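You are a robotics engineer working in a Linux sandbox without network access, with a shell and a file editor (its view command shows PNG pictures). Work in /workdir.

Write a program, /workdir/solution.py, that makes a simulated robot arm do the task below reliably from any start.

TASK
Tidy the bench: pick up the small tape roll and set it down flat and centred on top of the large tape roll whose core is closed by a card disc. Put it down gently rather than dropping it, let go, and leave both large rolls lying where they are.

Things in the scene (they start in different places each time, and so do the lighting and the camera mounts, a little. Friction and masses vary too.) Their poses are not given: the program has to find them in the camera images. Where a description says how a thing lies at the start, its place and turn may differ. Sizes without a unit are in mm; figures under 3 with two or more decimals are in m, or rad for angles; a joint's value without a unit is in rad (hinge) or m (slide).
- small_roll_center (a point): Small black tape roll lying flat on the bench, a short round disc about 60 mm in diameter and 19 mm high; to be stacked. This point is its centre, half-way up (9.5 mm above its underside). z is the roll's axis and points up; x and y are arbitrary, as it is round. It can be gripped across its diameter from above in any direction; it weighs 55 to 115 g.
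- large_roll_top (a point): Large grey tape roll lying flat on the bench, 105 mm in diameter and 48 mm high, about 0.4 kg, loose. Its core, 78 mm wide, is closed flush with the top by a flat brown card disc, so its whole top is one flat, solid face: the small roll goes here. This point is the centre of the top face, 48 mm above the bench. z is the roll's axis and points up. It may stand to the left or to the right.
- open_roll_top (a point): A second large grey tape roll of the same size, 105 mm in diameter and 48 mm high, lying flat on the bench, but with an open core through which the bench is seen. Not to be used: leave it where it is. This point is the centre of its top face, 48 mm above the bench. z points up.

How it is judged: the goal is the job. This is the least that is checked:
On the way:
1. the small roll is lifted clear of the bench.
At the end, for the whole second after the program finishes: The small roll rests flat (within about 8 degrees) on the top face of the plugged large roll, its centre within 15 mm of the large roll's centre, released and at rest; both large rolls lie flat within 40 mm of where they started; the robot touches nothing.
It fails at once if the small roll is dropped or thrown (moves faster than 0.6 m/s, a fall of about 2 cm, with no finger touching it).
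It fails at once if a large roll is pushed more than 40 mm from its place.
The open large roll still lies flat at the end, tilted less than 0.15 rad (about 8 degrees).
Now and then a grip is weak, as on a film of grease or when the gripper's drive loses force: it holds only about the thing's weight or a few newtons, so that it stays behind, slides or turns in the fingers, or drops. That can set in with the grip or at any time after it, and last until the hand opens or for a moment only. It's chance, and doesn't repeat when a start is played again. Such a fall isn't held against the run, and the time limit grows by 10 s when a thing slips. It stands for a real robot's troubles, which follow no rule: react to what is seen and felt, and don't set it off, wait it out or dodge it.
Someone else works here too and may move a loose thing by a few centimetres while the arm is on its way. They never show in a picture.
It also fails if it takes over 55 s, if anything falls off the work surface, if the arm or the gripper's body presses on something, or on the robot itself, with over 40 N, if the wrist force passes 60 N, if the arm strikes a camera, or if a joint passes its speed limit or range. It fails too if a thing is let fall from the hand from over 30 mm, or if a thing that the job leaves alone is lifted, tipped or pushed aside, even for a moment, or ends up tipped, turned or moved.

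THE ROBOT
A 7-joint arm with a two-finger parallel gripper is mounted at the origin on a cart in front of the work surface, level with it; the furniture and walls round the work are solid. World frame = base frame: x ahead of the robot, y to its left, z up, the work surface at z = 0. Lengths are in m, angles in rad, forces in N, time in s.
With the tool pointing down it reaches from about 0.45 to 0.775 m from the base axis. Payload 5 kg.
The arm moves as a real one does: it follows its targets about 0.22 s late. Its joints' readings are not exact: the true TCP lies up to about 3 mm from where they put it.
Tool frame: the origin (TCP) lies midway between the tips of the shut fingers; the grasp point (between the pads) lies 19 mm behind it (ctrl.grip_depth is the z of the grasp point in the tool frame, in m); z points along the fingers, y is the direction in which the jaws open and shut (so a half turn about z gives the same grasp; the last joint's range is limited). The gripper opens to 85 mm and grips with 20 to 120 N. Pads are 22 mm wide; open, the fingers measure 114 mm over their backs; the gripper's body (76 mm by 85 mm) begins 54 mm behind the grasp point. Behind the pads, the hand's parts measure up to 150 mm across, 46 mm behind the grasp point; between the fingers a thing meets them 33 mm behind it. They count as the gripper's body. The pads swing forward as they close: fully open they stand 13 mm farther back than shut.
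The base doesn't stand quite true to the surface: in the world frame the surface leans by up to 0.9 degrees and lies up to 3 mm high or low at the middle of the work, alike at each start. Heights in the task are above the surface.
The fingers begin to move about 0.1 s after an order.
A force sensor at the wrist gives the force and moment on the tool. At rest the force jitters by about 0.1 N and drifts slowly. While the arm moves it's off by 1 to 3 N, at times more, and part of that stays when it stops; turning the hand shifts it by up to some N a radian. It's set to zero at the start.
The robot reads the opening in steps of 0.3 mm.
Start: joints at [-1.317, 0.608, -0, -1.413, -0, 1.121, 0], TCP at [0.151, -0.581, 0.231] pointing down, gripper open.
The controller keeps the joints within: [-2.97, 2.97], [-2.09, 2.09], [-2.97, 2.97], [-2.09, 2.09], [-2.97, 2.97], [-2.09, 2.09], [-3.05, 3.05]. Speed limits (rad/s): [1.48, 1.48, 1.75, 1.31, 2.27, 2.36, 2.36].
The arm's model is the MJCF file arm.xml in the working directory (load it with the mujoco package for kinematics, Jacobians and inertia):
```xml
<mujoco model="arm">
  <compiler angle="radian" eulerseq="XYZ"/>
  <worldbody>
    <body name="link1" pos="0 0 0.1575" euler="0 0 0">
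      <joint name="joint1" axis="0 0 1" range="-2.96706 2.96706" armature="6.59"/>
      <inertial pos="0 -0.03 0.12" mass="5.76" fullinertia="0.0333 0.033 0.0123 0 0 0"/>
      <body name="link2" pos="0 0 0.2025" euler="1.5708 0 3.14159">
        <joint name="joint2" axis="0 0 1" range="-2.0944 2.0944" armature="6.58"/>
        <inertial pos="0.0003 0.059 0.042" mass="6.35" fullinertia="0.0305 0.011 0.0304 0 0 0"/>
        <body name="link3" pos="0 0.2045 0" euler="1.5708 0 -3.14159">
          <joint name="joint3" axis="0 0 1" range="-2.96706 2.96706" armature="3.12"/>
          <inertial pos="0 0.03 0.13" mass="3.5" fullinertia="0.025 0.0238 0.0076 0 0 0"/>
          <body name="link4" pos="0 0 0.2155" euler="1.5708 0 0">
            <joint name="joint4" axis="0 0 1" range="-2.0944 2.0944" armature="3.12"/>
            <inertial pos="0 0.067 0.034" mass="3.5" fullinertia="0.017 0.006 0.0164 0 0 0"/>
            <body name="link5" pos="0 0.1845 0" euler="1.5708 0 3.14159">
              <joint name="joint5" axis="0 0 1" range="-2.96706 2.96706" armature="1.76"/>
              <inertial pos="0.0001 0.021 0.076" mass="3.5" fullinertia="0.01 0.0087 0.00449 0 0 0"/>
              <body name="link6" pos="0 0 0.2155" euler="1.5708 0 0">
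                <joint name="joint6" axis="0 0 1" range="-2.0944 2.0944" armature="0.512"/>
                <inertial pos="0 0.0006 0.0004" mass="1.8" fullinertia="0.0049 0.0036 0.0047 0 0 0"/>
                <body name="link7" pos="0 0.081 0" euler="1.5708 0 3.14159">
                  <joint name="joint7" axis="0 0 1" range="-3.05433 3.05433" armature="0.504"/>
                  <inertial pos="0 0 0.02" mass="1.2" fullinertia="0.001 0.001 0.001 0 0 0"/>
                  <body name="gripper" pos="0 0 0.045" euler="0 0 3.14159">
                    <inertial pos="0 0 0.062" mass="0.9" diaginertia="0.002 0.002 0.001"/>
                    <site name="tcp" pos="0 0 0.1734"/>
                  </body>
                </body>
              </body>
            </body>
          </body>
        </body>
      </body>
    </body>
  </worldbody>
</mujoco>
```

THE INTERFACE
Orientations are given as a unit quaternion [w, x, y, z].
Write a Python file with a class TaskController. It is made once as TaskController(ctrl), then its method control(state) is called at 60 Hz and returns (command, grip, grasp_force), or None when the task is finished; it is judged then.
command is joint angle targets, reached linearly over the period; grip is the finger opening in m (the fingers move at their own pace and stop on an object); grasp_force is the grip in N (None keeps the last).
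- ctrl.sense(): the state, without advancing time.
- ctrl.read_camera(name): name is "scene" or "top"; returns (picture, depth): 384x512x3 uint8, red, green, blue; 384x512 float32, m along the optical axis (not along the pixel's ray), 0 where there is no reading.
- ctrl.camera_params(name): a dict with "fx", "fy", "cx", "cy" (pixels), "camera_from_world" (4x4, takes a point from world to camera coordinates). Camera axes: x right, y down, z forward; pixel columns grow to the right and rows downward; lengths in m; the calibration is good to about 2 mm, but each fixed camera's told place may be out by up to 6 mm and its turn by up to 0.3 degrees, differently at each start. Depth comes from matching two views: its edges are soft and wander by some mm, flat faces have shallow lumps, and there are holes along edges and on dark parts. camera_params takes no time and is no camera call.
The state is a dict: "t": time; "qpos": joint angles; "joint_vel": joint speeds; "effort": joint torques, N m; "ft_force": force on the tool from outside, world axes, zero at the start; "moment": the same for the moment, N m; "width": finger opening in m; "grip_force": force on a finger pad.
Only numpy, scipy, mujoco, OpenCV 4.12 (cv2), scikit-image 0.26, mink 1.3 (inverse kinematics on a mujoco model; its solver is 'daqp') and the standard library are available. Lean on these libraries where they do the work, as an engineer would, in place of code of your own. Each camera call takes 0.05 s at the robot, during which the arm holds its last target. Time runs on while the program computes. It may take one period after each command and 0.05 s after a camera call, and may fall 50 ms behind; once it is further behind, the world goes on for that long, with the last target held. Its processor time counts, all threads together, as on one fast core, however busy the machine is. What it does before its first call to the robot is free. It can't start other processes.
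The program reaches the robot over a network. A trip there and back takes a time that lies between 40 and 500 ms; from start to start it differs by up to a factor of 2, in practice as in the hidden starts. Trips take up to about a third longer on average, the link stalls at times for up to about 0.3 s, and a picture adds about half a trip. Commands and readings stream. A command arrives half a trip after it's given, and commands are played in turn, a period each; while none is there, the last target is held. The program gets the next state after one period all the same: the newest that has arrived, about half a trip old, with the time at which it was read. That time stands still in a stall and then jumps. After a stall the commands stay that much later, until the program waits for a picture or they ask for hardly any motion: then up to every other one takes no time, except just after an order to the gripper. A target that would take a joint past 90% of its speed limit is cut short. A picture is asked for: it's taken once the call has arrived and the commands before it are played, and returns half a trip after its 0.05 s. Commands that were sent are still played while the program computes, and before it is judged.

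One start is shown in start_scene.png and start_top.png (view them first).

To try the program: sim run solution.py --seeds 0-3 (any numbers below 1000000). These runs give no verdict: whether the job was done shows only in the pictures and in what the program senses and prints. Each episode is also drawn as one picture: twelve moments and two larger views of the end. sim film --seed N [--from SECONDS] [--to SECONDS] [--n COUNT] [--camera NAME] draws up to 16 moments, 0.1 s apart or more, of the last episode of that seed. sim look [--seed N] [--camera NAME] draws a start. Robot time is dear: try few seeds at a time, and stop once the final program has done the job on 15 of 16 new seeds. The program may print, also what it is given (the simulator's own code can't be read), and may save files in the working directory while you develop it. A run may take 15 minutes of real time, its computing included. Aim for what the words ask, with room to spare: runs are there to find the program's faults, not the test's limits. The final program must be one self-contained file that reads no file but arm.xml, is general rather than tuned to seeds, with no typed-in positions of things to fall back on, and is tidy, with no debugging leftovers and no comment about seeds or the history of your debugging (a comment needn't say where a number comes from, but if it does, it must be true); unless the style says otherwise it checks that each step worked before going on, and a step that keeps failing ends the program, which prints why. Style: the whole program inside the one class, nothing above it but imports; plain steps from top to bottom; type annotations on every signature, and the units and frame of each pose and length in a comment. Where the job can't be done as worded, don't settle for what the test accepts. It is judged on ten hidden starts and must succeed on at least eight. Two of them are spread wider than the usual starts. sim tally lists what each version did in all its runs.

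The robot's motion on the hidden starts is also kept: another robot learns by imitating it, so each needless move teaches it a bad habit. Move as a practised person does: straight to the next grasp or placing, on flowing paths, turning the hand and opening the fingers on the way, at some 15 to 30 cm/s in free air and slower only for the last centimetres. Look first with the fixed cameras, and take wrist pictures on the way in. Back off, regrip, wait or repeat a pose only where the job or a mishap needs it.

View /workdir/start_scene.png

View /workdir/start_top.png

```bash
cd /workdir; ls -la; cat arm.xml | head -5; sim --help; sim run --help; sim look --help; sim film --help; nproc
```

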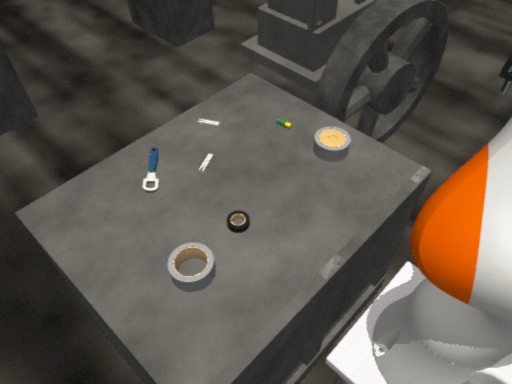

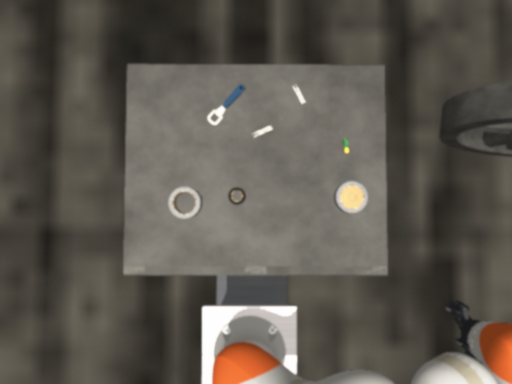

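```text
total 496
drwxr-xr-x  3 agent agent   4096 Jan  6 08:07 .
drwxr-xr-x 23 root  root    4096 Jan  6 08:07 ..
-rw-r--r--  1 agent agent   2247 Jan  1  1970 arm.xml
drwxr-xr-x  2 agent agent   4096 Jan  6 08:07 pics
-rw-r--r--  1 agent agent 299238 Jan  1  1970 start_scene.png
-rw-r--r--  1 agent agent 186789 Jan  1  1970 start_top.png
<mujoco model="arm">
  <compiler angle="radian" eulerseq="XYZ"/>
  <worldbody>
    <body name="link1" pos="0 0 0.1575" euler="0 0 0">
      <joint name="joint1" axis="0 0 1" range="-2.96706 2.96706" armature="6.59"/>
usage: sim [-h] {run,look,film,tally} ...

positional arguments:
  {run,look,film,tally}

options:
  -h, --help            show this help message and exit
usage: sim run [-h] [--seeds SEEDS] [--film] program

positional arguments:
  program

options:
  -h, --help     show this help message and exit
  --seeds SEEDS
  --film
usage: sim look [-h] [--seed SEED] [--camera CAMERA]

options:
  -h, --help       show this help message and exit
  --seed SEED
  --camera CAMERA
usage: sim film [-h] [--seed SEED] [--from START] [--to STOP] [--n N]
                [--camera CAMERA]

options:
  -h, --help       show this help message and exit
  --seed SEED
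  --from START
  --to STOP
  --n N
  --camera CAMERA
4
```

```bash
cd /workdir; mkdir -p dev data; cat > dev/grab.py <<'E'
import numpy as np, pickle, time, os
class TaskController:
    def __init__(self, ctrl):
        self.c=ctrl
        print([a for a in dir(ctrl) if not a.startswith('_')], ctrl.grip_depth)
    def control(self, s):
        d={}
        print(s)
        for k in range(2):
          for n in ('top','scene'):
            d[n,k]=self.c.read_camera(n); d[n]=self.c.camera_params(n)
            print(n,self.c.sense()['t'])
        i=len(os.listdir('data'))
        pickle.dump(d,open('data/g%d_%d.pkl'%(i,int(abs(d['top']['camera_from_world'][0,3])*1e6)),'wb'))
        print(d['top'],d['scene'])
        return None
E
sim run dev/grab.py --seeds 0-5; ls data pics
```

```text
seed 0: ran (2.11 s)
  peaks (forces smoothed over 0.04 s; joint_speed as a share of its limit): {'wrist_N': 0.03, 'joint_speed': 0.0}
  printed:
    ['Unreachable', 'camera_params', 'grip_depth', 'read_camera', 'sense'] -0.0187
    {'t': 0.0, 'qpos': array([-1.31701031e+00,  6.07794371e-01,  1.98663516e-05, -1.41319569e+00,
           -3.23006011e-09,  1.12057309e+00,  1.96611213e-05]), 'joint_vel': array([-0.00233425, -0.00076252, -0.001821  ,  0.0005902 ,  0.00101199,
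            0.00438124,  0.00041873]), 'effort': array([ 5.35003650e-01, -5.84222013e+01, -2.40516151e-01,  2.38459210e+01,
           -6.29665991e-01,  9.96841173e-03,  3.00775608e-02]), 'ft_force': array([0., 0., 0.]), 'moment': array([-0.00393644, -0.00254623, -0.00592103]), 'grip_force': 0.0, 'width': 0.085284}
    top 0.1417
    scene 0.375
    top 0.575
    scene 0.7167
    {'fx': 434.3833024578639, 'fy': 434.3833024578639, 'cx': 259.1050443603727, 'cy': 192.11347118887497, 'camera_from_world': array([[ 0.00271493, -0.99998464,  0.00483263, -0.02136325],
           [-0.99856679, -0.00296933, -0.05343742,  0.54328747],
           [ 0.05345095, -0.00468062, -0.99855951,  1.46729295],
           [ 0.        ,  0.        ,  0.        ,  1.        ]])} {'fx': 416.84374235624847, 'fy': 416.84374235624847, 'cx': 257.91018659192434, 'cy': 191.43465028493534, 'camera_from_world': array([[-0.75911822, -0.65089515, -0.00866202,  0.3531845 ],
           [-0.48964709,  0.57972687, -0.65127757,  0.31631654],
           [ 0.42893502, -0.49015534, -0.75879015,  0.87248644],
           [ 0.        ,  0.        ,  0.        ,  1.        ]])}
seed 1: ran (2.12 s)
  peaks (forces smoothed over 0.04 s; joint_speed as a share of its limit): {'wrist_N': 0.03, 'joint_speed': 0.0}
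  printed:
    ['Unreachable', 'camera_params', 'grip_depth', 'read_camera', 'sense'] -0.0187
    {'t': 0.0, 'qpos': array([-1.31699772e+00,  6.07805909e-01,  2.30845601e-06, -1.41320822e+00,
            3.55329464e-06,  1.12060639e+00, -5.22396411e-06]), 'joint_vel': array([-2.00005136e-03,  8.62268800e-05,  2.53926175e-03,  2.56729646e-03,
            1.29886620e-03,  2.64649335e-03,  1.07348321e-03]), 'effort': array([ 5.39390181e-01, -5.83895614e+01, -2.24824935e-01,  2.38847752e+01,
           -6.00590733e-01,  2.25044412e-02,  2.95665069e-02]), 'ft_force': array([0., 0., 0.]), 'moment': array([ 0.00584293, -0.01336835,  0.00395516]), 'grip_force': 0.0, 'width': 0.085284}
    top 0.1583
    scene 0.325
    top 0.5667
    scene 0.775
    {'fx': 434.3833024578639, 'fy': 434.3833024578639, 'cx': 259.1050443603727, 'cy': 192.11347118887497, 'camera_from_world': array([[-0.01924619, -0.99977823,  0.00854887, -0.02739158],
           [-0.9993374 ,  0.01897211, -0.0310614 ,  0.51029174],
           [ 0.03089232, -0.00914102, -0.99948092,  1.47455081],
           [ 0.        ,  0.        ,  0.        ,  1.        ]])} {'fx': 416.84374235624847, 'fy': 416.84374235624847, 'cx': 257.91018659192434, 'cy': 191.43465028493534, 'camera_from_world': array([[-0.72093488, -0.69298882,  0.00440499,  0.38431048],
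           [-0.52683033,  0.54392403, -0.65314352,  0.33686347],
           [ 0.45022518, -0.47319463, -0.75722133,  0.8653136 ],
           [ 0.        ,  0.        ,  0.        ,  1.        ]])}
seed 2: ran (2.36 s)
  peaks (forces smoothed over 0.04 s; joint_speed as a share of its limit): {'wrist_N': 0.03, 'joint_speed': 0.0}
  printed:
    ['Unreachable', 'camera_params', 'grip_depth', 'read_camera', 'sense'] -0.0187
    {'t': 0.0, 'qpos': array([-1.31698078e+00,  6.07806340e-01,  1.04058447e-05, -1.41319686e+00,
           -1.01443403e-05,  1.12061649e+00,  3.16652792e-06]), 'joint_vel': array([ 0.00137581,  0.00099807,  0.00144133, -0.00107593,  0.00101674,
            0.00148038,  0.00036703]), 'effort': array([ 5.34414813e-01, -5.84195211e+01, -2.73607929e-01,  2.38455650e+01,
           -6.20723927e-01,  1.21836390e-02, -5.22771101e-03]), 'ft_force': array([0., 0., 0.]), 'moment': array([ 0.00147152,  0.00767702, -0.00418119]), 'grip_force': 0.0, 'width': 0.085284}
    top 0.2417
    scene 0.4917
    top 0.7333
    scene 1.0
    {'fx': 434.3833024578639, 'fy': 434.3833024578639, 'cx': 259.1050443603727, 'cy': 192.11347118887497, 'camera_from_world': array([[-2.94427619e-02, -9.99566082e-01, -8.78426241e-04,
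            -1.64033194e-02],
           [-9.98243605e-01,  2.94489826e-02, -5.14048933e-02,
             5.28610484e-01],
           [ 5.14084565e-02, -6.36618656e-04, -9.98677508e-01,
             1.49370540e+00],
           [ 0.00000000e+00,  0.00000000e+00,  0.00000000e+00,
             1.00000000e+00]])} {'fx': 416.84374235624847, 'fy': 416.84374235624847, 'cx': 257.91018659192434, 'cy': 191.43465028493534, 'camera_from_world': array([[-0.73041421, -0.68294579,  0.0089519 ,  0.348027  ],
           [-0.52312351,  0.55096049, -0.65021868,  0.33403057],
           [ 0.43913196, -0.47961191, -0.75969437,  0.87622236],
           [ 0.        ,  0.        ,  0.        ,  1.        ]])}
seed 3: ran (2.18 s)
  peaks (forces smoothed over 0.04 s; joint_speed as a share of its limit): {'wrist_N': 0.03, 'joint_speed': 0.0}
  printed:
    ['Unreachable', 'camera_params', 'grip_depth', 'read_camera', 'sense'] -0.0187
    {'t': 0.0, 'qpos': array([-1.31699299e+00,  6.07804075e-01, -2.16898801e-06, -1.41319829e+00,
            2.04981199e-05,  1.12059975e+00,  7.13651807e-06]), 'joint_vel': array([ 1.82859203e-04,  1.44912617e-03, -3.79281934e-04, -5.43820299e-04,
           -9.04916727e-05, -4.78818540e-04,  6.89951933e-05]), 'effort': array([ 5.67552875e-01, -5.84055828e+01, -2.56566968e-01,  2.38157564e+01,
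           -6.21572506e-01,  3.11286879e-02,  3.63786050e-02]), 'ft_force': array([0., 0., 0.]), 'moment': array([-0.00388872, -0.00540603, -0.00826675]), 'grip_force': 0.0, 'width': 0.085284}
    top 0.1667
    scene 0.3583
    top 0.6083
    scene 0.825
    {'fx': 434.3833024578639, 'fy': 434.3833024578639, 'cx': 259.1050443603727, 'cy': 192.11347118887497, 'camera_from_world': array([[-1.25223883e-02, -9.99921112e-01,  9.79070037e-04,
            -2.71051865e-02],
           [-9.99197680e-01,  1.24760649e-02, -3.80571087e-02,
             5.23238042e-01],
           [ 3.80418916e-02, -1.45485040e-03, -9.99275086e-01,
             1.49481246e+00],
           [ 0.00000000e+00,  0.00000000e+00,  0.00000000e+00,
             1.00000000e+00]])} {'fx': 416.84374235624847, 'fy': 416.84374235624847, 'cx': 257.91018659192434, 'cy': 191.43465028493534, 'camera_from_world': array([[-0.71296404, -0.70077565,  0.02440843,  0.35703785],
           [-0.54430734,  0.53115857, -0.64930739,  0.3452452 ],
           [ 0.44205407, -0.47621851, -0.76013429,  0.87934379],
           [ 0.        ,  0.        ,  0.        ,  1.        ]])}
seed 4: ran (2.11 s)
  peaks (forces smoothed over 0.04 s; joint_speed as a share of its limit): {'wrist_N': 0.03, 'joint_speed': 0.0}
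  printed:
    ['Unreachable', 'camera_params', 'grip_depth', 'read_camera', 'sense'] -0.0187
    {'t': 0.0, 'qpos': array([-1.31699476e+00,  6.07806439e-01,  6.85063900e-06, -1.41318820e+00,
            6.17956637e-06,  1.12059890e+00, -2.01845280e-05]), 'joint_vel': array([-7.09620575e-04, -8.30895558e-04, -9.77478709e-04,  1.12919242e-03,
            7.86029813e-04,  4.53939370e-04,  6.30696351e-05]), 'effort': array([ 5.46128227e-01, -5.84459368e+01, -2.68494667e-01,  2.38515508e+01,
           -6.36420827e-01,  5.51534755e-02, -1.31347360e-02]), 'ft_force': array([0., 0., 0.]), 'moment': array([ 0.01535481, -0.01102847,  0.01648931]), 'grip_force': 0.0, 'width': 0.085284}
    top 0.1667
    scene 0.3833
    top 0.5667
    scene 0.7417
    {'fx': 434.3833024578639, 'fy': 434.3833024578639, 'cx': 259.1050443603727, 'cy': 192.11347118887497, 'camera_from_world': array([[-0.03286245, -0.99941512,  0.00945932, -0.02412399],
           [-0.997933  ,  0.03228782, -0.05556272,  0.54848117],
           [ 0.0552248 , -0.01126569, -0.99841039,  1.45806853],
           [ 0.        ,  0.        ,  0.        ,  1.        ]])} {'fx': 416.84374235624847, 'fy': 416.84374235624847, 'cx': 257.91018659192434, 'cy': 191.43465028493534, 'camera_from_world': array([[-0.73379012, -0.67921594,  0.01475725,  0.36825727],
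           [-0.5242187 ,  0.55225489, -0.64823552,  0.33780911],
           [ 0.43214213, -0.48340484, -0.76129688,  0.89544607],
           [ 0.        ,  0.        ,  0.        ,  1.        ]])}
seed 5: ran (2.23 s)
  peaks (forces smoothed over 0.04 s; joint_speed as a share of its limit): {'wrist_N': 0.03, 'joint_speed': 0.0}
  printed:
    ['Unreachable', 'camera_params', 'grip_depth', 'read_camera', 'sense'] -0.0187
    {'t': 0.0, 'qpos': array([-1.31699204e+00,  6.07793090e-01,  3.57696292e-06, -1.41321749e+00,
            8.57124023e-06,  1.12058308e+00, -2.39977629e-05]), 'joint_vel': array([-0.0011698 , -0.00184187,  0.0007667 ,  0.00055457,  0.00091688,
           -0.00197068, -0.00126198]), 'effort': array([ 5.59742271e-01, -5.84538645e+01, -2.38579631e-01,  2.38007325e+01,
           -6.42310784e-01,  4.07755915e-03,  4.33974329e-02]), 'ft_force': array([0., 0., 0.]), 'moment': array([-0.00129766,  0.00347342,  0.00556793]), 'grip_force': 0.0, 'width': 0.085284}
    top 0.1167
    scene 0.4917
    top 0.6833
    scene 0.8833
    {'fx': 434.3833024578639, 'fy': 434.3833024578639, 'cx': 259.1050443603727, 'cy': 192.11347118887497, 'camera_from_world': array([[-0.01983599, -0.99978642,  0.0058002 , -0.02515373],
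           [-0.99794374,  0.0194451 , -0.06107521,  0.53294121],
           [ 0.06094938, -0.00699976, -0.99811631,  1.48679872],
           [ 0.        ,  0.        ,  0.        ,  1.        ]])} {'fx': 416.84374235624847, 'fy': 416.84374235624847, 'cx': 257.91018659192434, 'cy': 191.43465028493534, 'camera_from_world': array([[-0.72466267, -0.68910268,  0.00122756,  0.38507838],
           [-0.50907092,  0.53413835, -0.67493927,  0.34898283],
           [ 0.46444678, -0.48972821, -0.73787226,  0.86348554],
           [ 0.        ,  0.        ,  0.        ,  1.        ]])}
6 run
data:
g0_27391.pkl
g1_21363.pkl
g2_27105.pkl
g3_16403.pkl
g4_24123.pkl
g5_25153.pkl

pics:
```

```bash
cd /workdir; cat > dev/v.py <<'E'
import numpy as np, pickle, glob, cv2
def cloud(dep,p):
    v,u=np.mgrid[:384,:512]
    P=np.stack([(u-p['cx'])/p['fx']*dep,(v-p['cy'])/p['fy']*dep,dep],-1)
    T=np.linalg.inv(p['camera_from_world']); return P@T[:3,:3].T+T[:3,3]
for n in ('top','scene'):
  rows=[]
  for f in sorted(glob.glob('data/g*.pkl')):
    d=pickle.load(open(f,'rb'))
    im,dep=d[n,0]; W=cloud(dep,d[n])
    h=cv2.applyColorMap(np.clip((W[...,2]+.015)/.08*255,0,255).astype('u1'),cv2.COLORMAP_JET); h[dep==0]=0
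    sl=(slice(45,300),slice(100,420)) if n=='top' else (slice(60,380),slice(0,450))
    rows.append(np.hstack([im[...,::-1][sl],h[sl]]))
    print(np.linalg.inv(d[n]['camera_from_world'])[:3,3])
  o=np.vstack([np.hstack(rows[i:i+2]) for i in (0,2,4)])
  cv2.imwrite('pics/v_%s.png'%n,cv2.resize(o,None,fx=1.4 if n=='top' else 1,fy=1.4 if n=='top' else 1))
E
python3 dev/v.py
```

View /workdir/pics/v_top.png

View /workdir/pics/v_scene.png

```text
[ 0.46387415 -0.02358792  1.48986994]
[ 0.46413863 -0.01288188  1.49431444]
[ 0.46561332 -0.03145627  1.51366832]
[ 0.45040999 -0.03101232  1.51888874]
[ 0.46603314 -0.02539299  1.48645408]
[ 0.44072694 -0.02510422  1.51669345]
[0.06494676 0.49255648 0.87356122]
[0.04875228 0.47416277 0.87110327]
[0.05375714 0.48558328 0.8838749 ]
[0.04416586 0.47389261 0.8797386 ]
[0.06034942 0.49643244 0.8952457 ]
[0.05566586 0.50182666 0.87221153]
```

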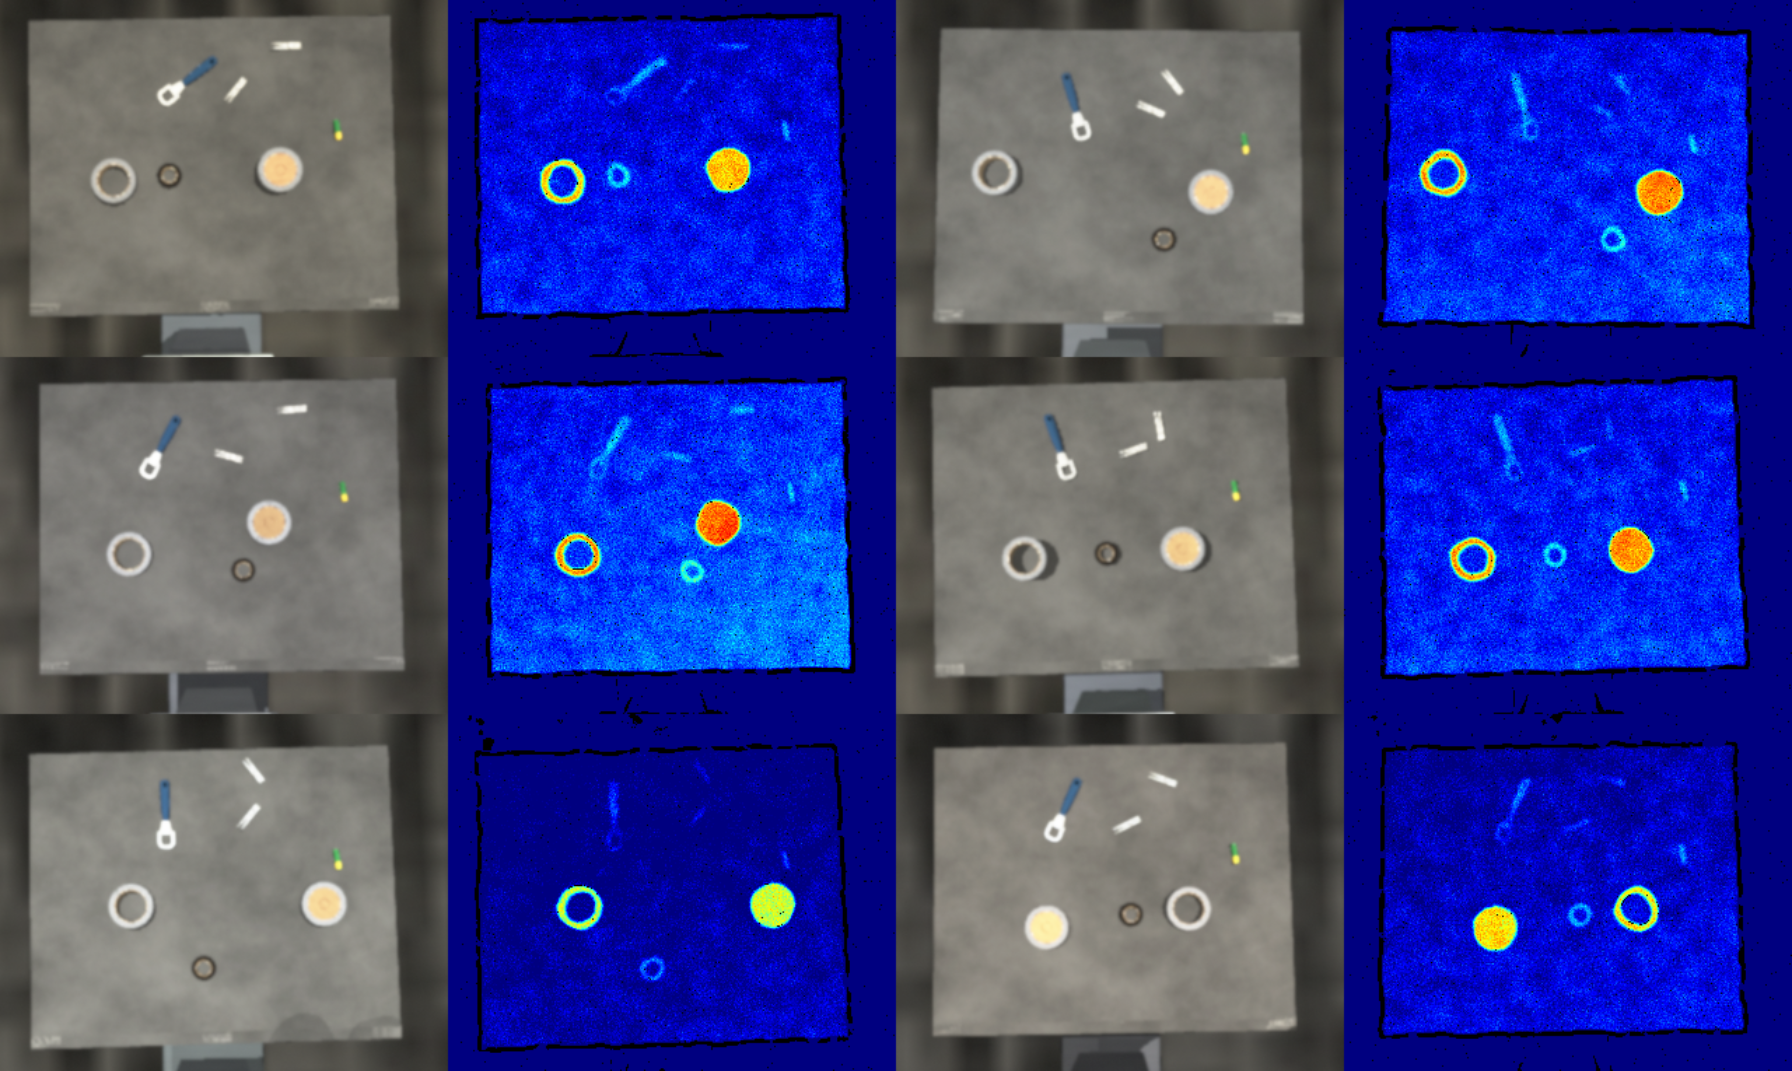

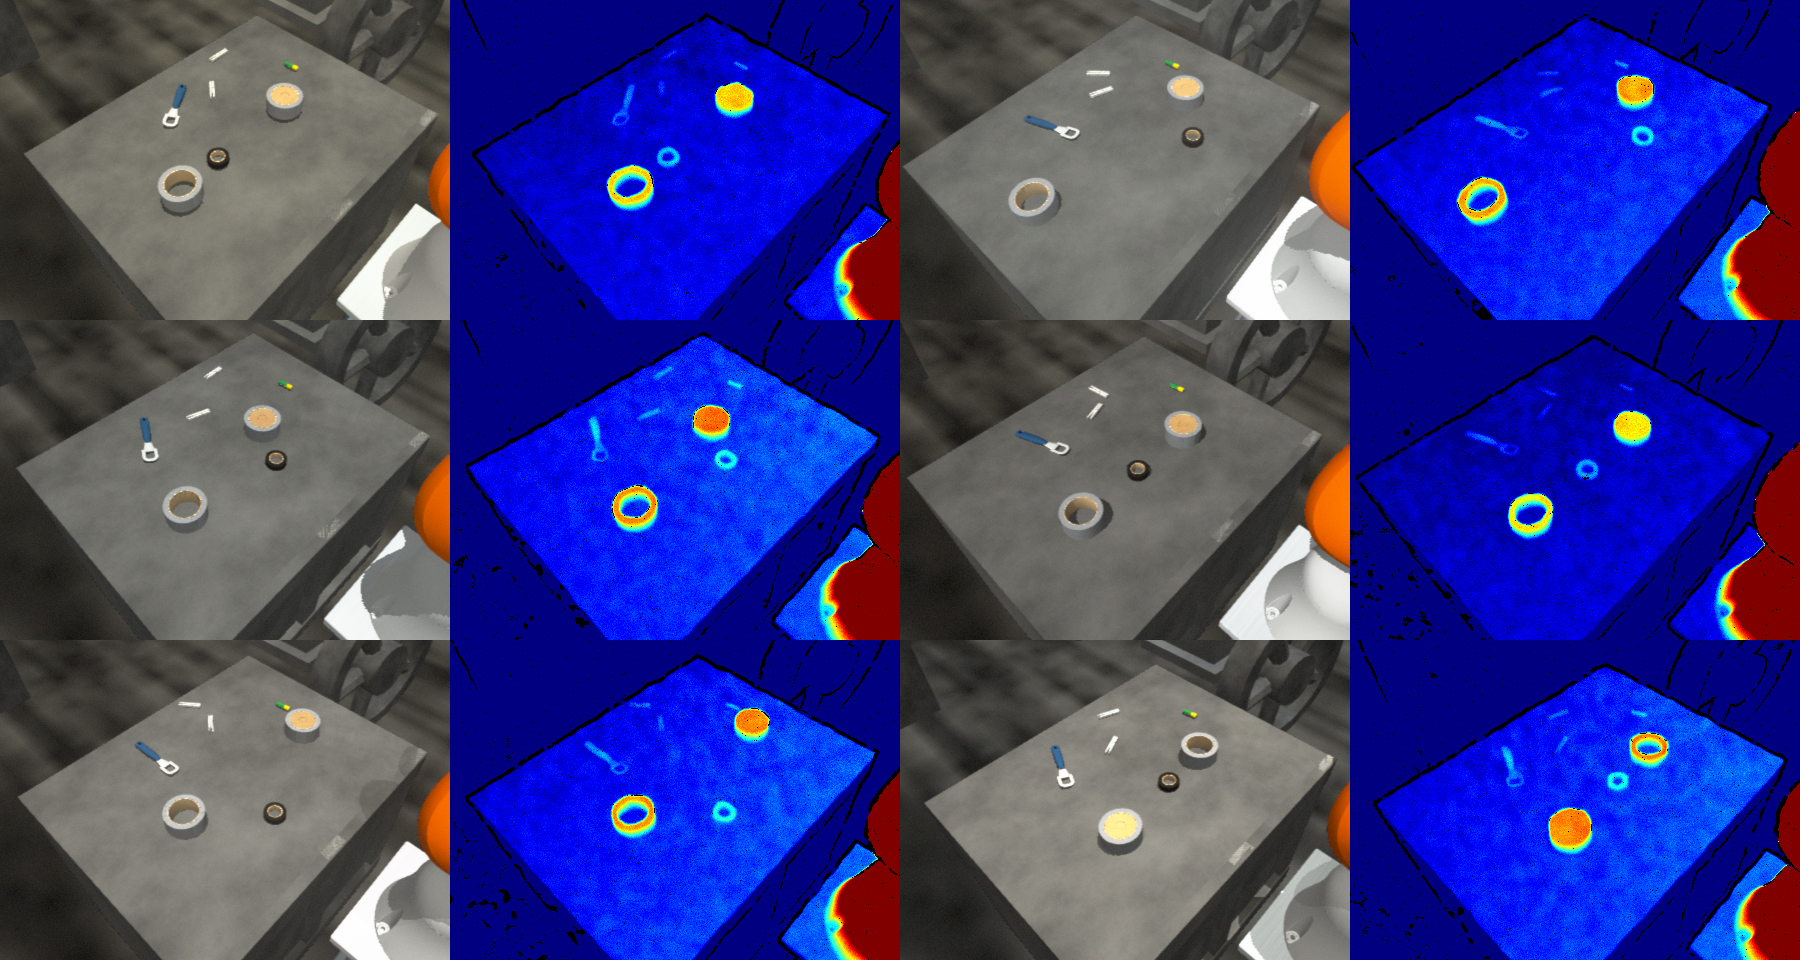

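```bash
cd /workdir; cat > dev/v2.py <<'E'
import numpy as np, pickle, glob, cv2
np.set_printoptions(precision=4,suppress=True)
def cloud(dep,p):
    v,u=np.mgrid[:384,:512]
    P=np.stack([(u-p['cx'])/p['fx']*dep,(v-p['cy'])/p['fy']*dep,dep],-1)
    T=np.linalg.inv(p['camera_from_world']); return P@T[:3,:3].T+T[:3,3]
def plane(W,dep):
    P=W[(dep>0)&(abs(W[...,2])<.025)&(abs(W[...,0]-.62)<.25)&(abs(W[...,1])<.38)]
    A=np.c_[P[:,0]-.6,P[:,1],np.ones(len(P))];k=np.ones(len(P),bool)
    for t in (.008,.005,.005):
        c=np.linalg.lstsq(A[k],P[k,2],rcond=None)[0];k=abs(A@c-P[:,2])<t
    return c,(A@c-P[:,2])[k].std()
def rect(img,p,c,H,ctr,half,res):
    g=np.arange(-half,half,res); X,Y=np.meshgrid(ctr[0]+g,ctr[1]+g,indexing='ij')
    Z=c[0]*(X-.6)+c[1]*Y+c[2]+H
    T=p['camera_from_world'];Q=np.stack([X,Y,Z],-1)@T[:3,:3].T+T[:3,3]
    return cv2.remap(img,(Q[...,0]/Q[...,2]*p['fx']+p['cx']).astype('f4'),(Q[...,1]/Q[...,2]*p['fy']+p['cy']).astype('f4'),cv2.INTER_LINEAR)
rows=[]
for f in sorted(glob.glob('data/g*.pkl')):
  d=pickle.load(open(f,'rb')); row=[]
  for n in ('top','scene'):
    for k in (0,1):
      im,dep=d[n,k]; W=cloud(dep,d[n]); c,s=plane(W,dep); print(n,c,s)
    h=(W[...,2]-c[0]*(W[...,0]-.6)-c[1]*W[...,1]-c[2]).astype('f4'); h[dep==0]=-1
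    for H,ro,ri in ((.019,.03,.018),(.048,.0525,0)):
      hh=rect(h,d[n],c,H,(.6,0),.4,.002); e=(abs(hh-H)<.008)*1.
      g=np.arange(-35,36)*.002;r=np.hypot(*np.meshgrid(g,g));K=((r<ro)&(r>=ri))*1.;N=(r<ro+.012)-K
      S=cv2.filter2D(e,-1,K/K.sum()-N/N.sum());i=np.unravel_index(S.argmax(),S.shape);ctr=np.array(i)*.002+[.2,-.4]
      print('   ',ctr,S.max())
      row+=[rect(im,d[n],c,H,ctr,.08,.00075)[...,::-1],cv2.applyColorMap(np.clip((rect(h,d[n],c,H,ctr,.08,.00075)+.005)/(H+.015)*255,0,255).astype('u1'),cv2.COLORMAP_JET)]
  rows.append(np.hstack(row))
cv2.imwrite('pics/v2.png',np.vstack(rows))
E
python3 dev/v2.py
```

View /workdir/pics/v2.png

```text
top [-0.0093  0.0002 -0.0061] 0.00253854022170289
top [-0.0093  0.0005 -0.006 ] 0.002538739417605927
    [0.588 0.09 ] 0.725330095393206
    [ 0.59  -0.178] 0.797427652733119
scene [-0.0076 -0.     -0.0082] 0.0019171407017950393
scene [-0.0074  0.0002 -0.0083] 0.0019224881993085072
    [0.594 0.088] 0.8304322747014115
    [ 0.6   -0.174] 0.9003652313714526
top [-0.0088 -0.0037 -0.0036] 0.0025498623102727927
top [-0.0088 -0.003  -0.0034] 0.0025349334796630272
    [ 0.462 -0.132] 0.7011958081278112
    [ 0.574 -0.24 ] 0.8640330730362885
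scene [-0.0129  0.0016 -0.0049] 0.0018442150321308958
scene [-0.0133  0.0014 -0.0048] 0.0018923293675560937
    [ 0.452 -0.126] 0.7771032069179463
    [ 0.564 -0.236] 0.8848555883978085
top [-0.0105 -0.0069 -0.0003] 0.0025515023709754363
top [-0.0106 -0.007  -0.0003] 0.0025517183305409632
    [ 0.504 -0.084] 0.6656681402202574
    [ 0.618 -0.148] 0.8392282958199357
scene [-0.0068 -0.006  -0.0018] 0.001899213954439793
scene [-0.007  -0.0065 -0.0016] 0.001950417160944502
    [ 0.506 -0.072] 0.7825320885683263
    [ 0.618 -0.132] 0.9111445081317863
top [-0.0074 -0.0013 -0.0038] 0.0025707573081584128
top [-0.0082 -0.002  -0.0039] 0.002562414632518341
    [ 0.552 -0.002] 0.7594787304172482
    [ 0.556 -0.188] 0.8530087276067986
scene [-0.0078  0.0018 -0.0111] 0.0019147149741833031
scene [-0.0083  0.0019 -0.011 ] 0.0019351901877494788
    [0.548 0.008] 0.7802442027299518
    [ 0.55  -0.176] 0.8982619680054321
top [-0.0127 -0.0029 -0.015 ] 0.002555323940988744
top [-0.0122 -0.0027 -0.0151] 0.002563321598421456
    [0.432 0.008] 0.6354384791375833
    [ 0.576 -0.284] 0.8704768395544994
scene [-0.0115 -0.0043 -0.0029] 0.0019277225797371634
scene [-0.0114 -0.0037 -0.003 ] 0.0019195839857298743
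    [0.436 0.01 ] 0.7529083294555607
    [ 0.582 -0.278] 0.8963600853454762
top [-0.0102 -0.0039 -0.0096] 0.0025584170771447015
top [-0.0105 -0.0029 -0.0096] 0.002571697774839111
    [ 0.546 -0.066] 0.7594181402202576
    [0.518 0.14 ] 0.8709232889297198
scene [-0.0097 -0.005  -0.0022] 0.0019157719230969402
scene [-0.0099 -0.0054 -0.0022] 0.0019038353356151474
    [ 0.552 -0.06 ] 0.7685381766713201
    [0.518 0.146] 0.9031600127818499
```

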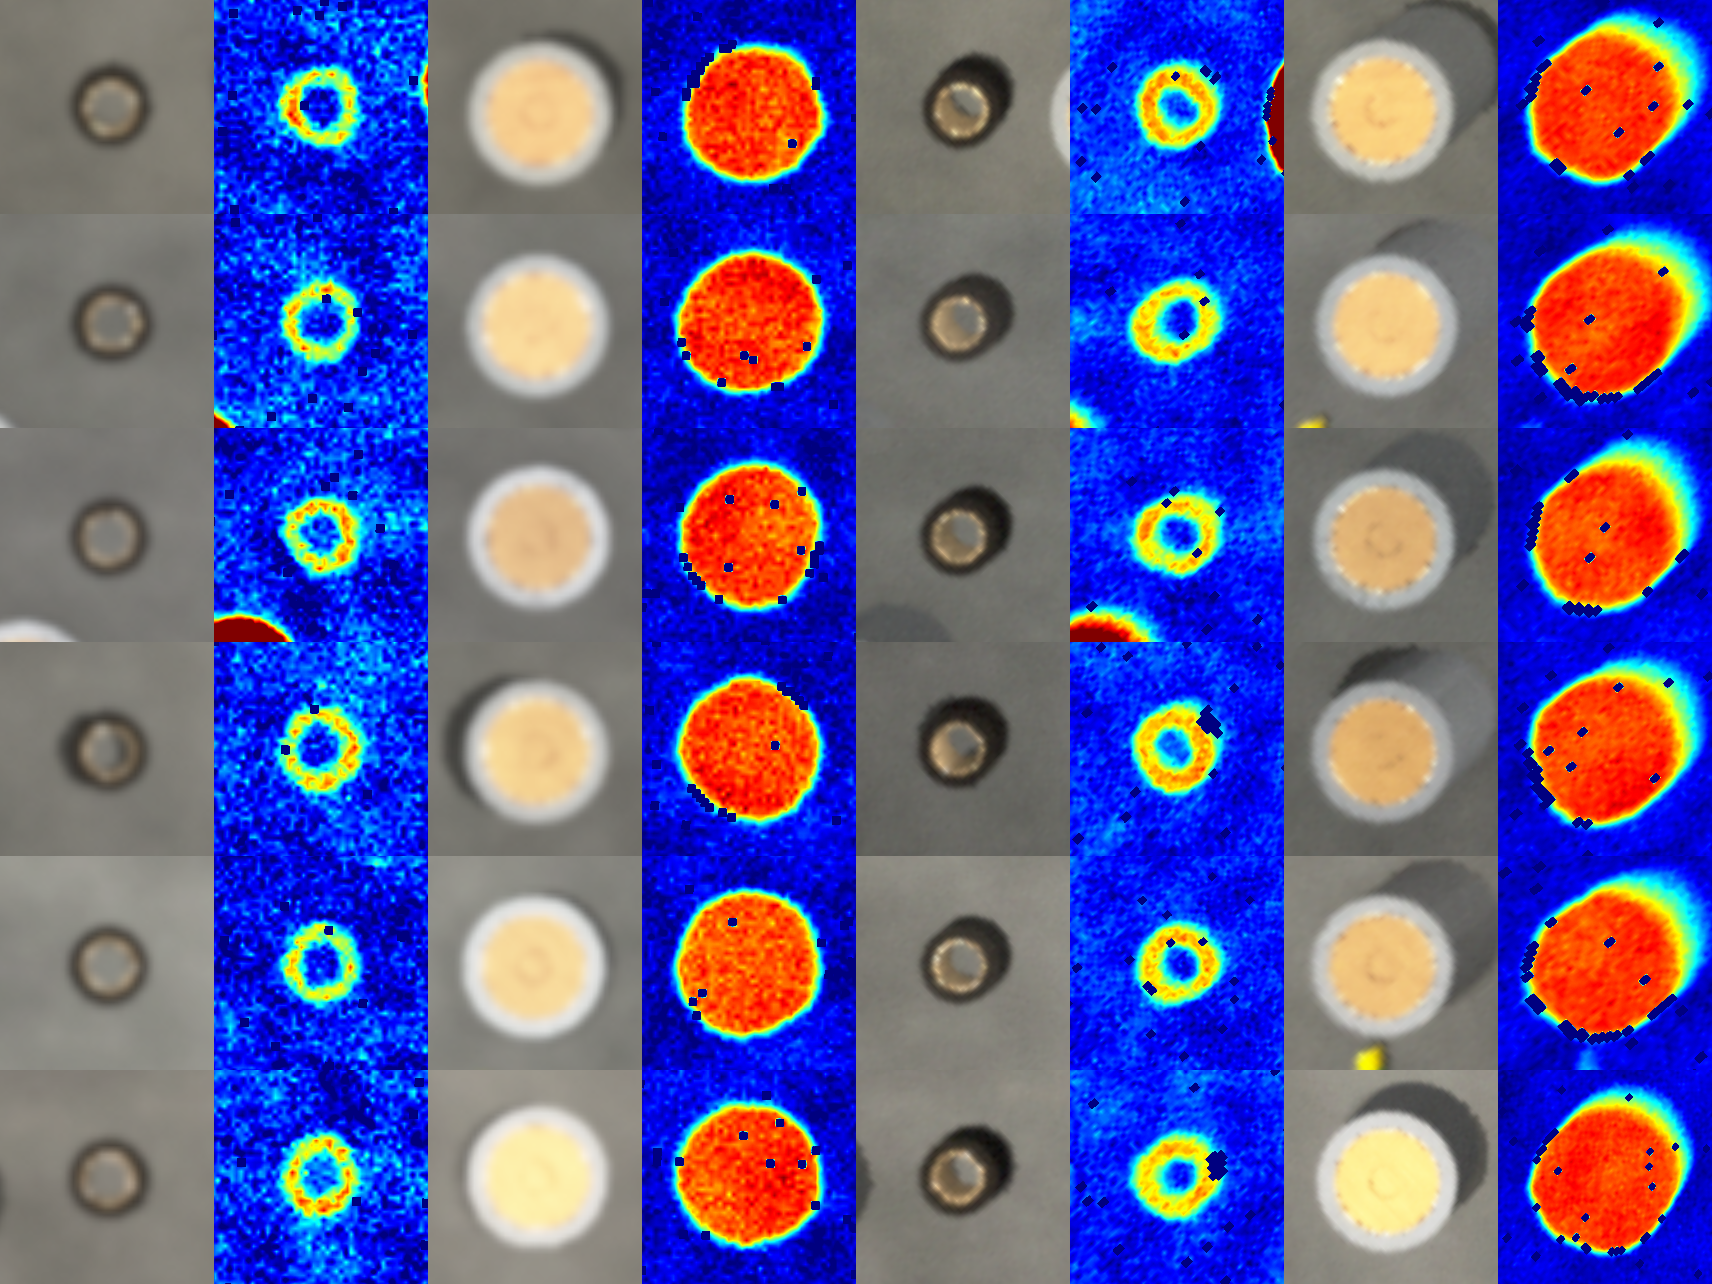

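```bash
cd /workdir; cat > solution.py <<'E'
from typing import Any, Callable, Generator, Optional

import cv2
import mink
import mujoco
import numpy as np
from scipy.ndimage import gaussian_filter1d


class TaskController:
    DT = 1 / 60
    SMALL_R, SMALL_CORE_R, SMALL_H = 0.030, 0.020, 0.019
    LARGE_R, LARGE_CORE_R, LARGE_H = 0.0525, 0.039, 0.048
    WORK_MIDDLE = np.array([0.6, 0.0])
    OPEN, SHUT = 0.085, 0.040
    GRIP_FORCE = 25.0

    def __init__(self, ctrl: Any) -> None:
        self.ctrl = ctrl
        self.arm = mink.Configuration(mujoco.MjModel.from_xml_path("arm.xml"))
        self.probe = mink.Configuration(self.arm.model)
        self.reach = mink.FrameTask("tcp", "site", position_cost=10.0, orientation_cost=1.0)
        self.posture = mink.PostureTask(self.arm.model, cost=np.array([0, 0, 0.1, 0, 0, 0, 0]))
        self.posture.set_target(np.zeros(7))
        self.limits = [mink.ConfigurationLimit(self.arm.model, min_distance_from_limits=0.03)]
        self.state = ctrl.sense()
        self.arm.update(np.array(self.state["qpos"]))
        start = self.arm.get_transform_frame_to_world("tcp", "site")
        self.position = start.translation().copy()
        jaws = start.rotation().as_matrix()[:, 1]
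        self.yaw = float(np.arctan2(jaws[1], jaws[0]))
        self.grip = self.OPEN
        self.steps = self.job()

    def control(self, state: dict) -> Optional[tuple]:
        self.state = state
        return next(self.steps, None)

    def job(self):
        views = [self.look("top"), self.look("scene")]
        self.plane = np.mean([v["plane"] for v in views], axis=0)
        self.plane[2] = np.clip(self.plane[2], -0.003, 0.003)
        small = [self.find_small(v, 0.0, self.WORK_MIDDLE, 0.45) for v in views]
        large = [self.find_plugged(v, self.WORK_MIDDLE, 0.45) for v in views]
        print(small, large)
        self.shift = (small[0] + large[0] - small[1] - large[1]) / 4
        roll, target = small[1] + self.shift, large[1] + self.shift
        yaw = self.facing_yaw(views[1], roll)
        yield from self.move([self.above(roll, 0.11), self.above(roll, 0.055)], yaw, 0.28)
        view = self.look("scene")
        r2 = self.find_small(view, 0.0, roll, 0.1) + self.shift
        print("moved", r2 - roll); roll = r2
        yield from self.move([self.above(roll, 0.04), self.above(roll, 0.001)], yaw, 0.12)
        yield from self.hold(0.15)
        self.grip = self.SHUT
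        for _ in range(150):
            yield self.command()
            if self.state["grip_force"] > 15: break
        yield from self.move([self.above(roll, 0.088), self.above(target, 0.088), self.above(target, 0.074)], yaw, 0.22)
        view = self.look("scene")
        t2 = self.find_plugged(view, target, 0.1) + self.shift
        held = self.find_small(view, 0.073, target, 0.05)
        print("moved", t2 - target, "held", None if held is None else held + self.shift - target); target = t2
        yield from self.move([self.above(target, 0.054)], yaw, 0.08)
        yield from self.hold(0.4)
        f0 = self.state["ft_force"][2]
        for _ in range(200):
            self.position[2] -= 0.005 * self.DT
            yield self.command()
            if self.state["ft_force"][2] - f0 > 3: break
        yield from self.hold(0.6)
        self.grip = self.OPEN
        yield from self.hold(0.5)
        yield from self.move([self.above(target, 0.13)], yaw, 0.2)
        view = self.look("scene")
        print("end", self.find_small(view, 0.048, target, 0.05), self.find_plugged(view, target, 0.1))

    def above(self, xy, height):
        return np.append(xy, self.plane[:2] @ (xy - self.WORK_MIDDLE) + self.plane[2] + height)

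    def facing_yaw(self, view, xy):
        d = xy - view["eye"][:2]
        yaw = np.arctan2(d[1], d[0]) + np.pi / 2
        return self.yaw + (yaw - self.yaw + np.pi / 2) % np.pi - np.pi / 2

    def command(self):
        c, s = np.cos(self.yaw), np.sin(self.yaw)
        turn = mink.SO3.from_matrix(np.array([[-s, c, 0], [c, s, 0], [0, 0, -1.0]]))
        self.reach.set_target(mink.SE3.from_rotation_and_translation(turn, self.position))
        for _ in range(2):
            rate = mink.solve_ik(self.arm, [self.reach, self.posture], self.DT, "daqp", damping=1e-4, limits=self.limits)
            self.arm.integrate_inplace(rate, self.DT)
        return self.arm.q.copy(), self.grip, self.GRIP_FORCE

    def hold(self, seconds):
        for _ in range(round(seconds / self.DT)):
            yield self.command()

    def route(self, waypoints):
        corners = np.array([self.position, *waypoints])
        along = np.append(0, np.cumsum(np.linalg.norm(np.diff(corners, axis=0), axis=1)))
        marks = np.linspace(0, along[-1], max(int(along[-1] / 0.001), 2))
        path = np.column_stack([np.interp(marks, along, c) for c in corners.T])
        radius = np.linalg.norm(path[:, :2], axis=1)
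        path[:, :2] *= np.maximum(1, min(0.45, radius[0], radius[-1]) / radius)[:, None]
        blend = min(15, len(path) // 8 + 1)
        padded = np.pad(path, ((4 * blend, 4 * blend), (0, 0)), "reflect", reflect_type="odd")
        return gaussian_filter1d(padded, blend, axis=0)[4 * blend:-4 * blend]

    def move(self, waypoints, yaw, speed):
        path = self.route(waypoints)
        along = np.append(0, np.cumsum(np.linalg.norm(np.diff(path, axis=0), axis=1)))
        length, start_yaw, done, pace, accel = along[-1], self.yaw, 0.0, 0.0, 0.6
        while done < length:
            pace = min(pace + accel * self.DT, speed, np.sqrt(2 * accel * (length - done)))
            done = min(done + pace * self.DT, length)
            self.position = np.array([np.interp(done, along, c) for c in path.T])
            self.yaw = start_yaw + (yaw - start_yaw) * np.sin(np.pi / 2 * done / length) ** 2
            yield self.command()

    def look(self, name):
        picture, depth = self.ctrl.read_camera(name)
        view = dict(self.ctrl.camera_params(name))
        pose = np.linalg.inv(view["camera_from_world"])
        row, col = np.indices(depth.shape, dtype=np.float32)
        rays = np.dstack([(col - view["cx"]) / view["fx"], (row - view["cy"]) / view["fy"], np.ones_like(row)])
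        points = (rays * depth[..., None]) @ pose[:3, :3].T + pose[:3, 3]
        terms = np.dstack([points[..., :2] - self.WORK_MIDDLE, np.ones_like(row)])
        bench = (depth > 0) & (abs(terms[..., 0]) < 0.25) & (abs(terms[..., 1]) < 0.38)
        a, z = terms[bench][::5], points[bench][::5, 2]
        plane = np.zeros(3)
        for band in (0.025, 0.010, 0.005, 0.005):
            near = abs(a @ plane - z) < band
            plane = np.linalg.lstsq(a[near], z[near], rcond=None)[0]
        height = np.where(depth > 0, points[..., 2] - terms @ plane, np.nan)
        view.update(eye=pose[:3, 3], plane=plane, points=points, layers=np.dstack([picture, height]).astype(np.float32))
        return view

    def rectify(self, view, level, centre, half, cell):
        ticks = np.arange(-round(half / cell), round(half / cell) + 1) * cell
        xy = np.dstack(np.meshgrid(centre[0] + ticks, centre[1] + ticks, indexing="ij"))
        z = (xy - self.WORK_MIDDLE) @ view["plane"][:2] + view["plane"][2] + level
        p = np.dstack([xy, z]) @ view["camera_from_world"][:3, :3].T + view["camera_from_world"][:3, 3]
        pixels = p[..., :2] / p[..., 2:] * [view["fx"], view["fy"]] + [view["cx"], view["cy"]]
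        return xy, cv2.remap(view["layers"], pixels.astype(np.float32), None, cv2.INTER_LINEAR)

    def find_face(self, view, level, inner, outer, near, span):
        cell = 0.003
        xy, layers = self.rectify(view, level, near, span + outer, cell)
        on = (abs(layers[..., 3] - level) < 0.008).astype(np.float32)
        n = int((outer + 0.012) / cell)
        r = np.hypot(*np.mgrid[-n:n + 1, -n:n + 1]) * cell
        face = (r >= inner) & (r < outer)
        rest = (r < outer + 0.012) & ~face
        score = cv2.filter2D(on, -1, face / face.sum() - rest / rest.sum())
        best = np.unravel_index(score.argmax(), score.shape)
        return xy[best], float(score[best])

    def find_circle(self, view, level, radius, near, weights):
        cell = 0.001
        xy, layers = self.rectify(view, level, near, radius + 0.02, cell)
        tone = cv2.GaussianBlur(np.log(layers[..., :3] + 10) @ np.float32(weights), (0, 0), 1.0)
        slope = np.array(np.gradient(tone))
        slope /= np.linalg.norm(slope, axis=0) + 0.02
        slope[:, layers[..., 3] > level + 0.012] = 0
        n = int(radius / cell) + 5
        offset = np.mgrid[-n:n + 1, -n:n + 1] * cell
        r = np.hypot(*offset) + 1e-9
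        ring = np.exp(-0.5 * ((r - radius) / 0.001) ** 2)
        score = -sum(cv2.filter2D(s, -1, o / r * ring / ring.sum()) for s, o in zip(slope, offset))
        score[np.linalg.norm(xy - near, axis=2) > 0.016] = -1
        best = np.unravel_index(score.argmax(), score.shape)
        return xy[best], float(score[best])

    def find_small(self, view, base, near, span):
        level = base + self.SMALL_H
        xy, a = self.find_face(view, level, 0.017, self.SMALL_R, near, span)
        xy2, b = self.find_circle(view, level, self.SMALL_CORE_R, xy, (1, 0, 0))
        print("small", xy, a, xy2, b)
        return xy2

    def find_plugged(self, view, near, span):
        xy, a = self.find_face(view, self.LARGE_H, 0, self.LARGE_R, near, span)
        xy2, b = self.find_circle(view, self.LARGE_H, self.LARGE_CORE_R, xy, (1, 0, -1))
        print("plug", xy, a, xy2, b)
        return xy2
E
cat > dev/wrap.py <<'E'
import numpy as np, pickle, time, os, traceback
np.set_printoptions(precision=4,suppress=True)
ns={}; exec(compile(open('solution.py').read(),'solution.py','exec'),ns); Base=ns['TaskController']
class Spy:
    def __init__(s,c): s.c=c; s.pics=[]; s.grip_depth=c.grip_depth
    def sense(s): return s.c.sense()
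    def camera_params(s,n): return s.c.camera_params(n)
    def read_camera(s,n):
        r=s.c.read_camera(n); s.pics.append((n,r,s.c.camera_params(n),s.c.sense())); return r
class TaskController:
    def __init__(s,c): s.spy=Spy(c); s.b=Base(s.spy); s.log=[]
    def control(s,st):
        try: r=s.b.control(st)
        except Exception: print(traceback.format_exc()); r=None
        s.log.append((st,r,s.b.position.copy()))
        if r is None:
            name='data/r_%d.pkl'%int(abs(s.spy.pics[0][2]['camera_from_world'][0,3])*1e6); print(name)
            pickle.dump((s.spy.pics,s.log),open(name,'wb'))
        return r
E
cat > dev/off.py <<'E'
import sys,pickle,glob,numpy as np,time
sys.path.insert(0,'.')
from solution import TaskController
np.set_printoptions(precision=4,suppress=True)
class Fake:
    grip_depth=-.0187
    def sense(s): return dict(t=0,qpos=np.array([-1.317,0.608,0,-1.413,0,1.121,0]))
    def read_camera(s,n): return s.pic
    def camera_params(s,n): return s.par
F=Fake(); C=TaskController(F)
def view(pic,par): F.pic,F.par=pic,par; return C.look('x')
if __name__=='__main__':
  for f in sorted(glob.glob('data/g*.pkl')):
    d=pickle.load(open(f,'rb')); print(f)
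    for n in ('top','scene'):
      for k in (0,1):
        t=time.time(); v=view(d[n,k],d[n]); C.find_small(v,0,C.WORK_MIDDLE,.4); C.find_plugged(v,C.WORK_MIDDLE,.4)
    print(time.time()-t)
E
python3 dev/off.py
```

```text
data/g0_27391.pkl
small [0.588 0.09 ] 0.7470951676368713 [0.589 0.093] 0.7694439888000488
plug [ 0.591 -0.174] 0.8139774203300476 [ 0.595 -0.175] 0.678741455078125
small [0.588 0.09 ] 0.7522149682044983 [0.589 0.093] 0.7699055671691895
plug [ 0.591 -0.177] 0.7944501638412476 [ 0.595 -0.175] 0.6790931820869446
small [0.594 0.087] 0.8226216435432434 [0.596 0.087] 0.8676782846450806
plug [ 0.6   -0.174] 0.9289048314094543 [ 0.603 -0.18 ] 0.7706935405731201
small [0.594 0.087] 0.8398693203926086 [0.596 0.087] 0.8660150766372681
plug [ 0.6   -0.174] 0.9073752164840698 [ 0.603 -0.18 ] 0.7704272270202637
0.05094170570373535
data/g1_21363.pkl
small [ 0.462 -0.132] 0.6860929727554321 [ 0.464 -0.128] 0.7449523210525513
plug [ 0.576 -0.24 ] 0.8602261543273926 [ 0.578 -0.239] 0.657268762588501
small [ 0.462 -0.132] 0.6739651560783386 [ 0.464 -0.128] 0.746060848236084
plug [ 0.573 -0.24 ] 0.8530318737030029 [ 0.578 -0.239] 0.6573232412338257
small [ 0.453 -0.126] 0.7907407879829407 [ 0.454 -0.129] 0.8555946350097656
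plug [ 0.564 -0.234] 0.8743173480033875 [ 0.567 -0.24 ] 0.7659120559692383
small [ 0.453 -0.126] 0.7784677147865295 [ 0.453 -0.129] 0.8566631078720093
plug [ 0.564 -0.234] 0.878332793712616 [ 0.567 -0.24 ] 0.7664233446121216
0.04270768165588379
data/g2_27105.pkl
small [ 0.504 -0.084] 0.7349673509597778 [ 0.506 -0.083] 0.7552881240844727
plug [ 0.618 -0.15 ] 0.8365879058837891 [ 0.62  -0.145] 0.6946988105773926
small [ 0.504 -0.084] 0.6933914422988892 [ 0.506 -0.083] 0.755935549736023
plug [ 0.618 -0.147] 0.8293936848640442 [ 0.62  -0.145] 0.6952271461486816
small [ 0.507 -0.072] 0.8079884052276611 [ 0.507 -0.075] 0.8666907548904419
plug [ 0.618 -0.132] 0.8910161256790161 [ 0.621 -0.137] 0.7785519957542419
small [ 0.504 -0.072] 0.778540313243866 [ 0.507 -0.075] 0.8662272095680237
plug [ 0.618 -0.132] 0.9053621888160706 [ 0.621 -0.137] 0.7800055742263794
0.046010494232177734
data/g3_16403.pkl
small [ 0.549 -0.003] 0.7547930479049683 [0.554 0.   ] 0.7296885251998901
plug [ 0.555 -0.186] 0.8715313673019409 [ 0.558 -0.187] 0.659292459487915
small [ 0.552 -0.003] 0.7274510264396667 [0.554 0.   ] 0.7281901836395264
plug [ 0.555 -0.186] 0.8571428656578064 [ 0.558 -0.187] 0.6586316823959351
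small [0.549 0.006] 0.7413580417633057 [0.548 0.004] 0.8741774559020996
plug [ 0.549 -0.177] 0.9165187478065491 [ 0.552 -0.183] 0.7960144281387329
small [0.549 0.006] 0.7978214025497437 [0.548 0.004] 0.8741463422775269
plug [ 0.549 -0.174] 0.8980086445808411 [ 0.552 -0.183] 0.797113299369812
0.03992915153503418
data/g4_24123.pkl
small [0.432 0.006] 0.6836238503456116 [0.434 0.01 ] 0.7559919953346252
plug [ 0.576 -0.288] 0.8437821269035339 [ 0.579 -0.285] 0.6736013889312744
small [0.432 0.009] 0.6445534229278564 [0.434 0.009] 0.7559349536895752
plug [ 0.576 -0.285] 0.864337146282196 [ 0.579 -0.285] 0.6739611625671387
small [0.438 0.009] 0.8323892951011658 [0.438 0.007] 0.8623414039611816
plug [ 0.582 -0.279] 0.8930716514587402 [ 0.585 -0.285] 0.7661337852478027
small [0.435 0.012] 0.7640160322189331 [0.438 0.007] 0.8616371154785156
plug [ 0.582 -0.279] 0.8959850072860718 [ 0.585 -0.285] 0.7672240734100342
0.04254913330078125
data/g5_25153.pkl
small [ 0.546 -0.069] 0.757080614566803 [ 0.547 -0.065] 0.7485475540161133
plug [0.516 0.141] 0.8581706285476685 [0.519 0.142] 0.6209736466407776
small [ 0.546 -0.066] 0.78391432762146 [ 0.547 -0.065] 0.748775839805603
plug [0.516 0.141] 0.863309383392334 [0.519 0.142] 0.6205769777297974
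small [ 0.552 -0.06 ] 0.8079158067703247 [ 0.552 -0.064] 0.8574030995368958
plug [0.519 0.147] 0.9238510131835938 [0.521 0.143] 0.7678627967834473
small [ 0.552 -0.06 ] 0.7956064343452454 [ 0.552 -0.064] 0.858365535736084
plug [0.519 0.147] 0.9207465648651123 [0.521 0.143] 0.7671905159950256
0.04238414764404297
```

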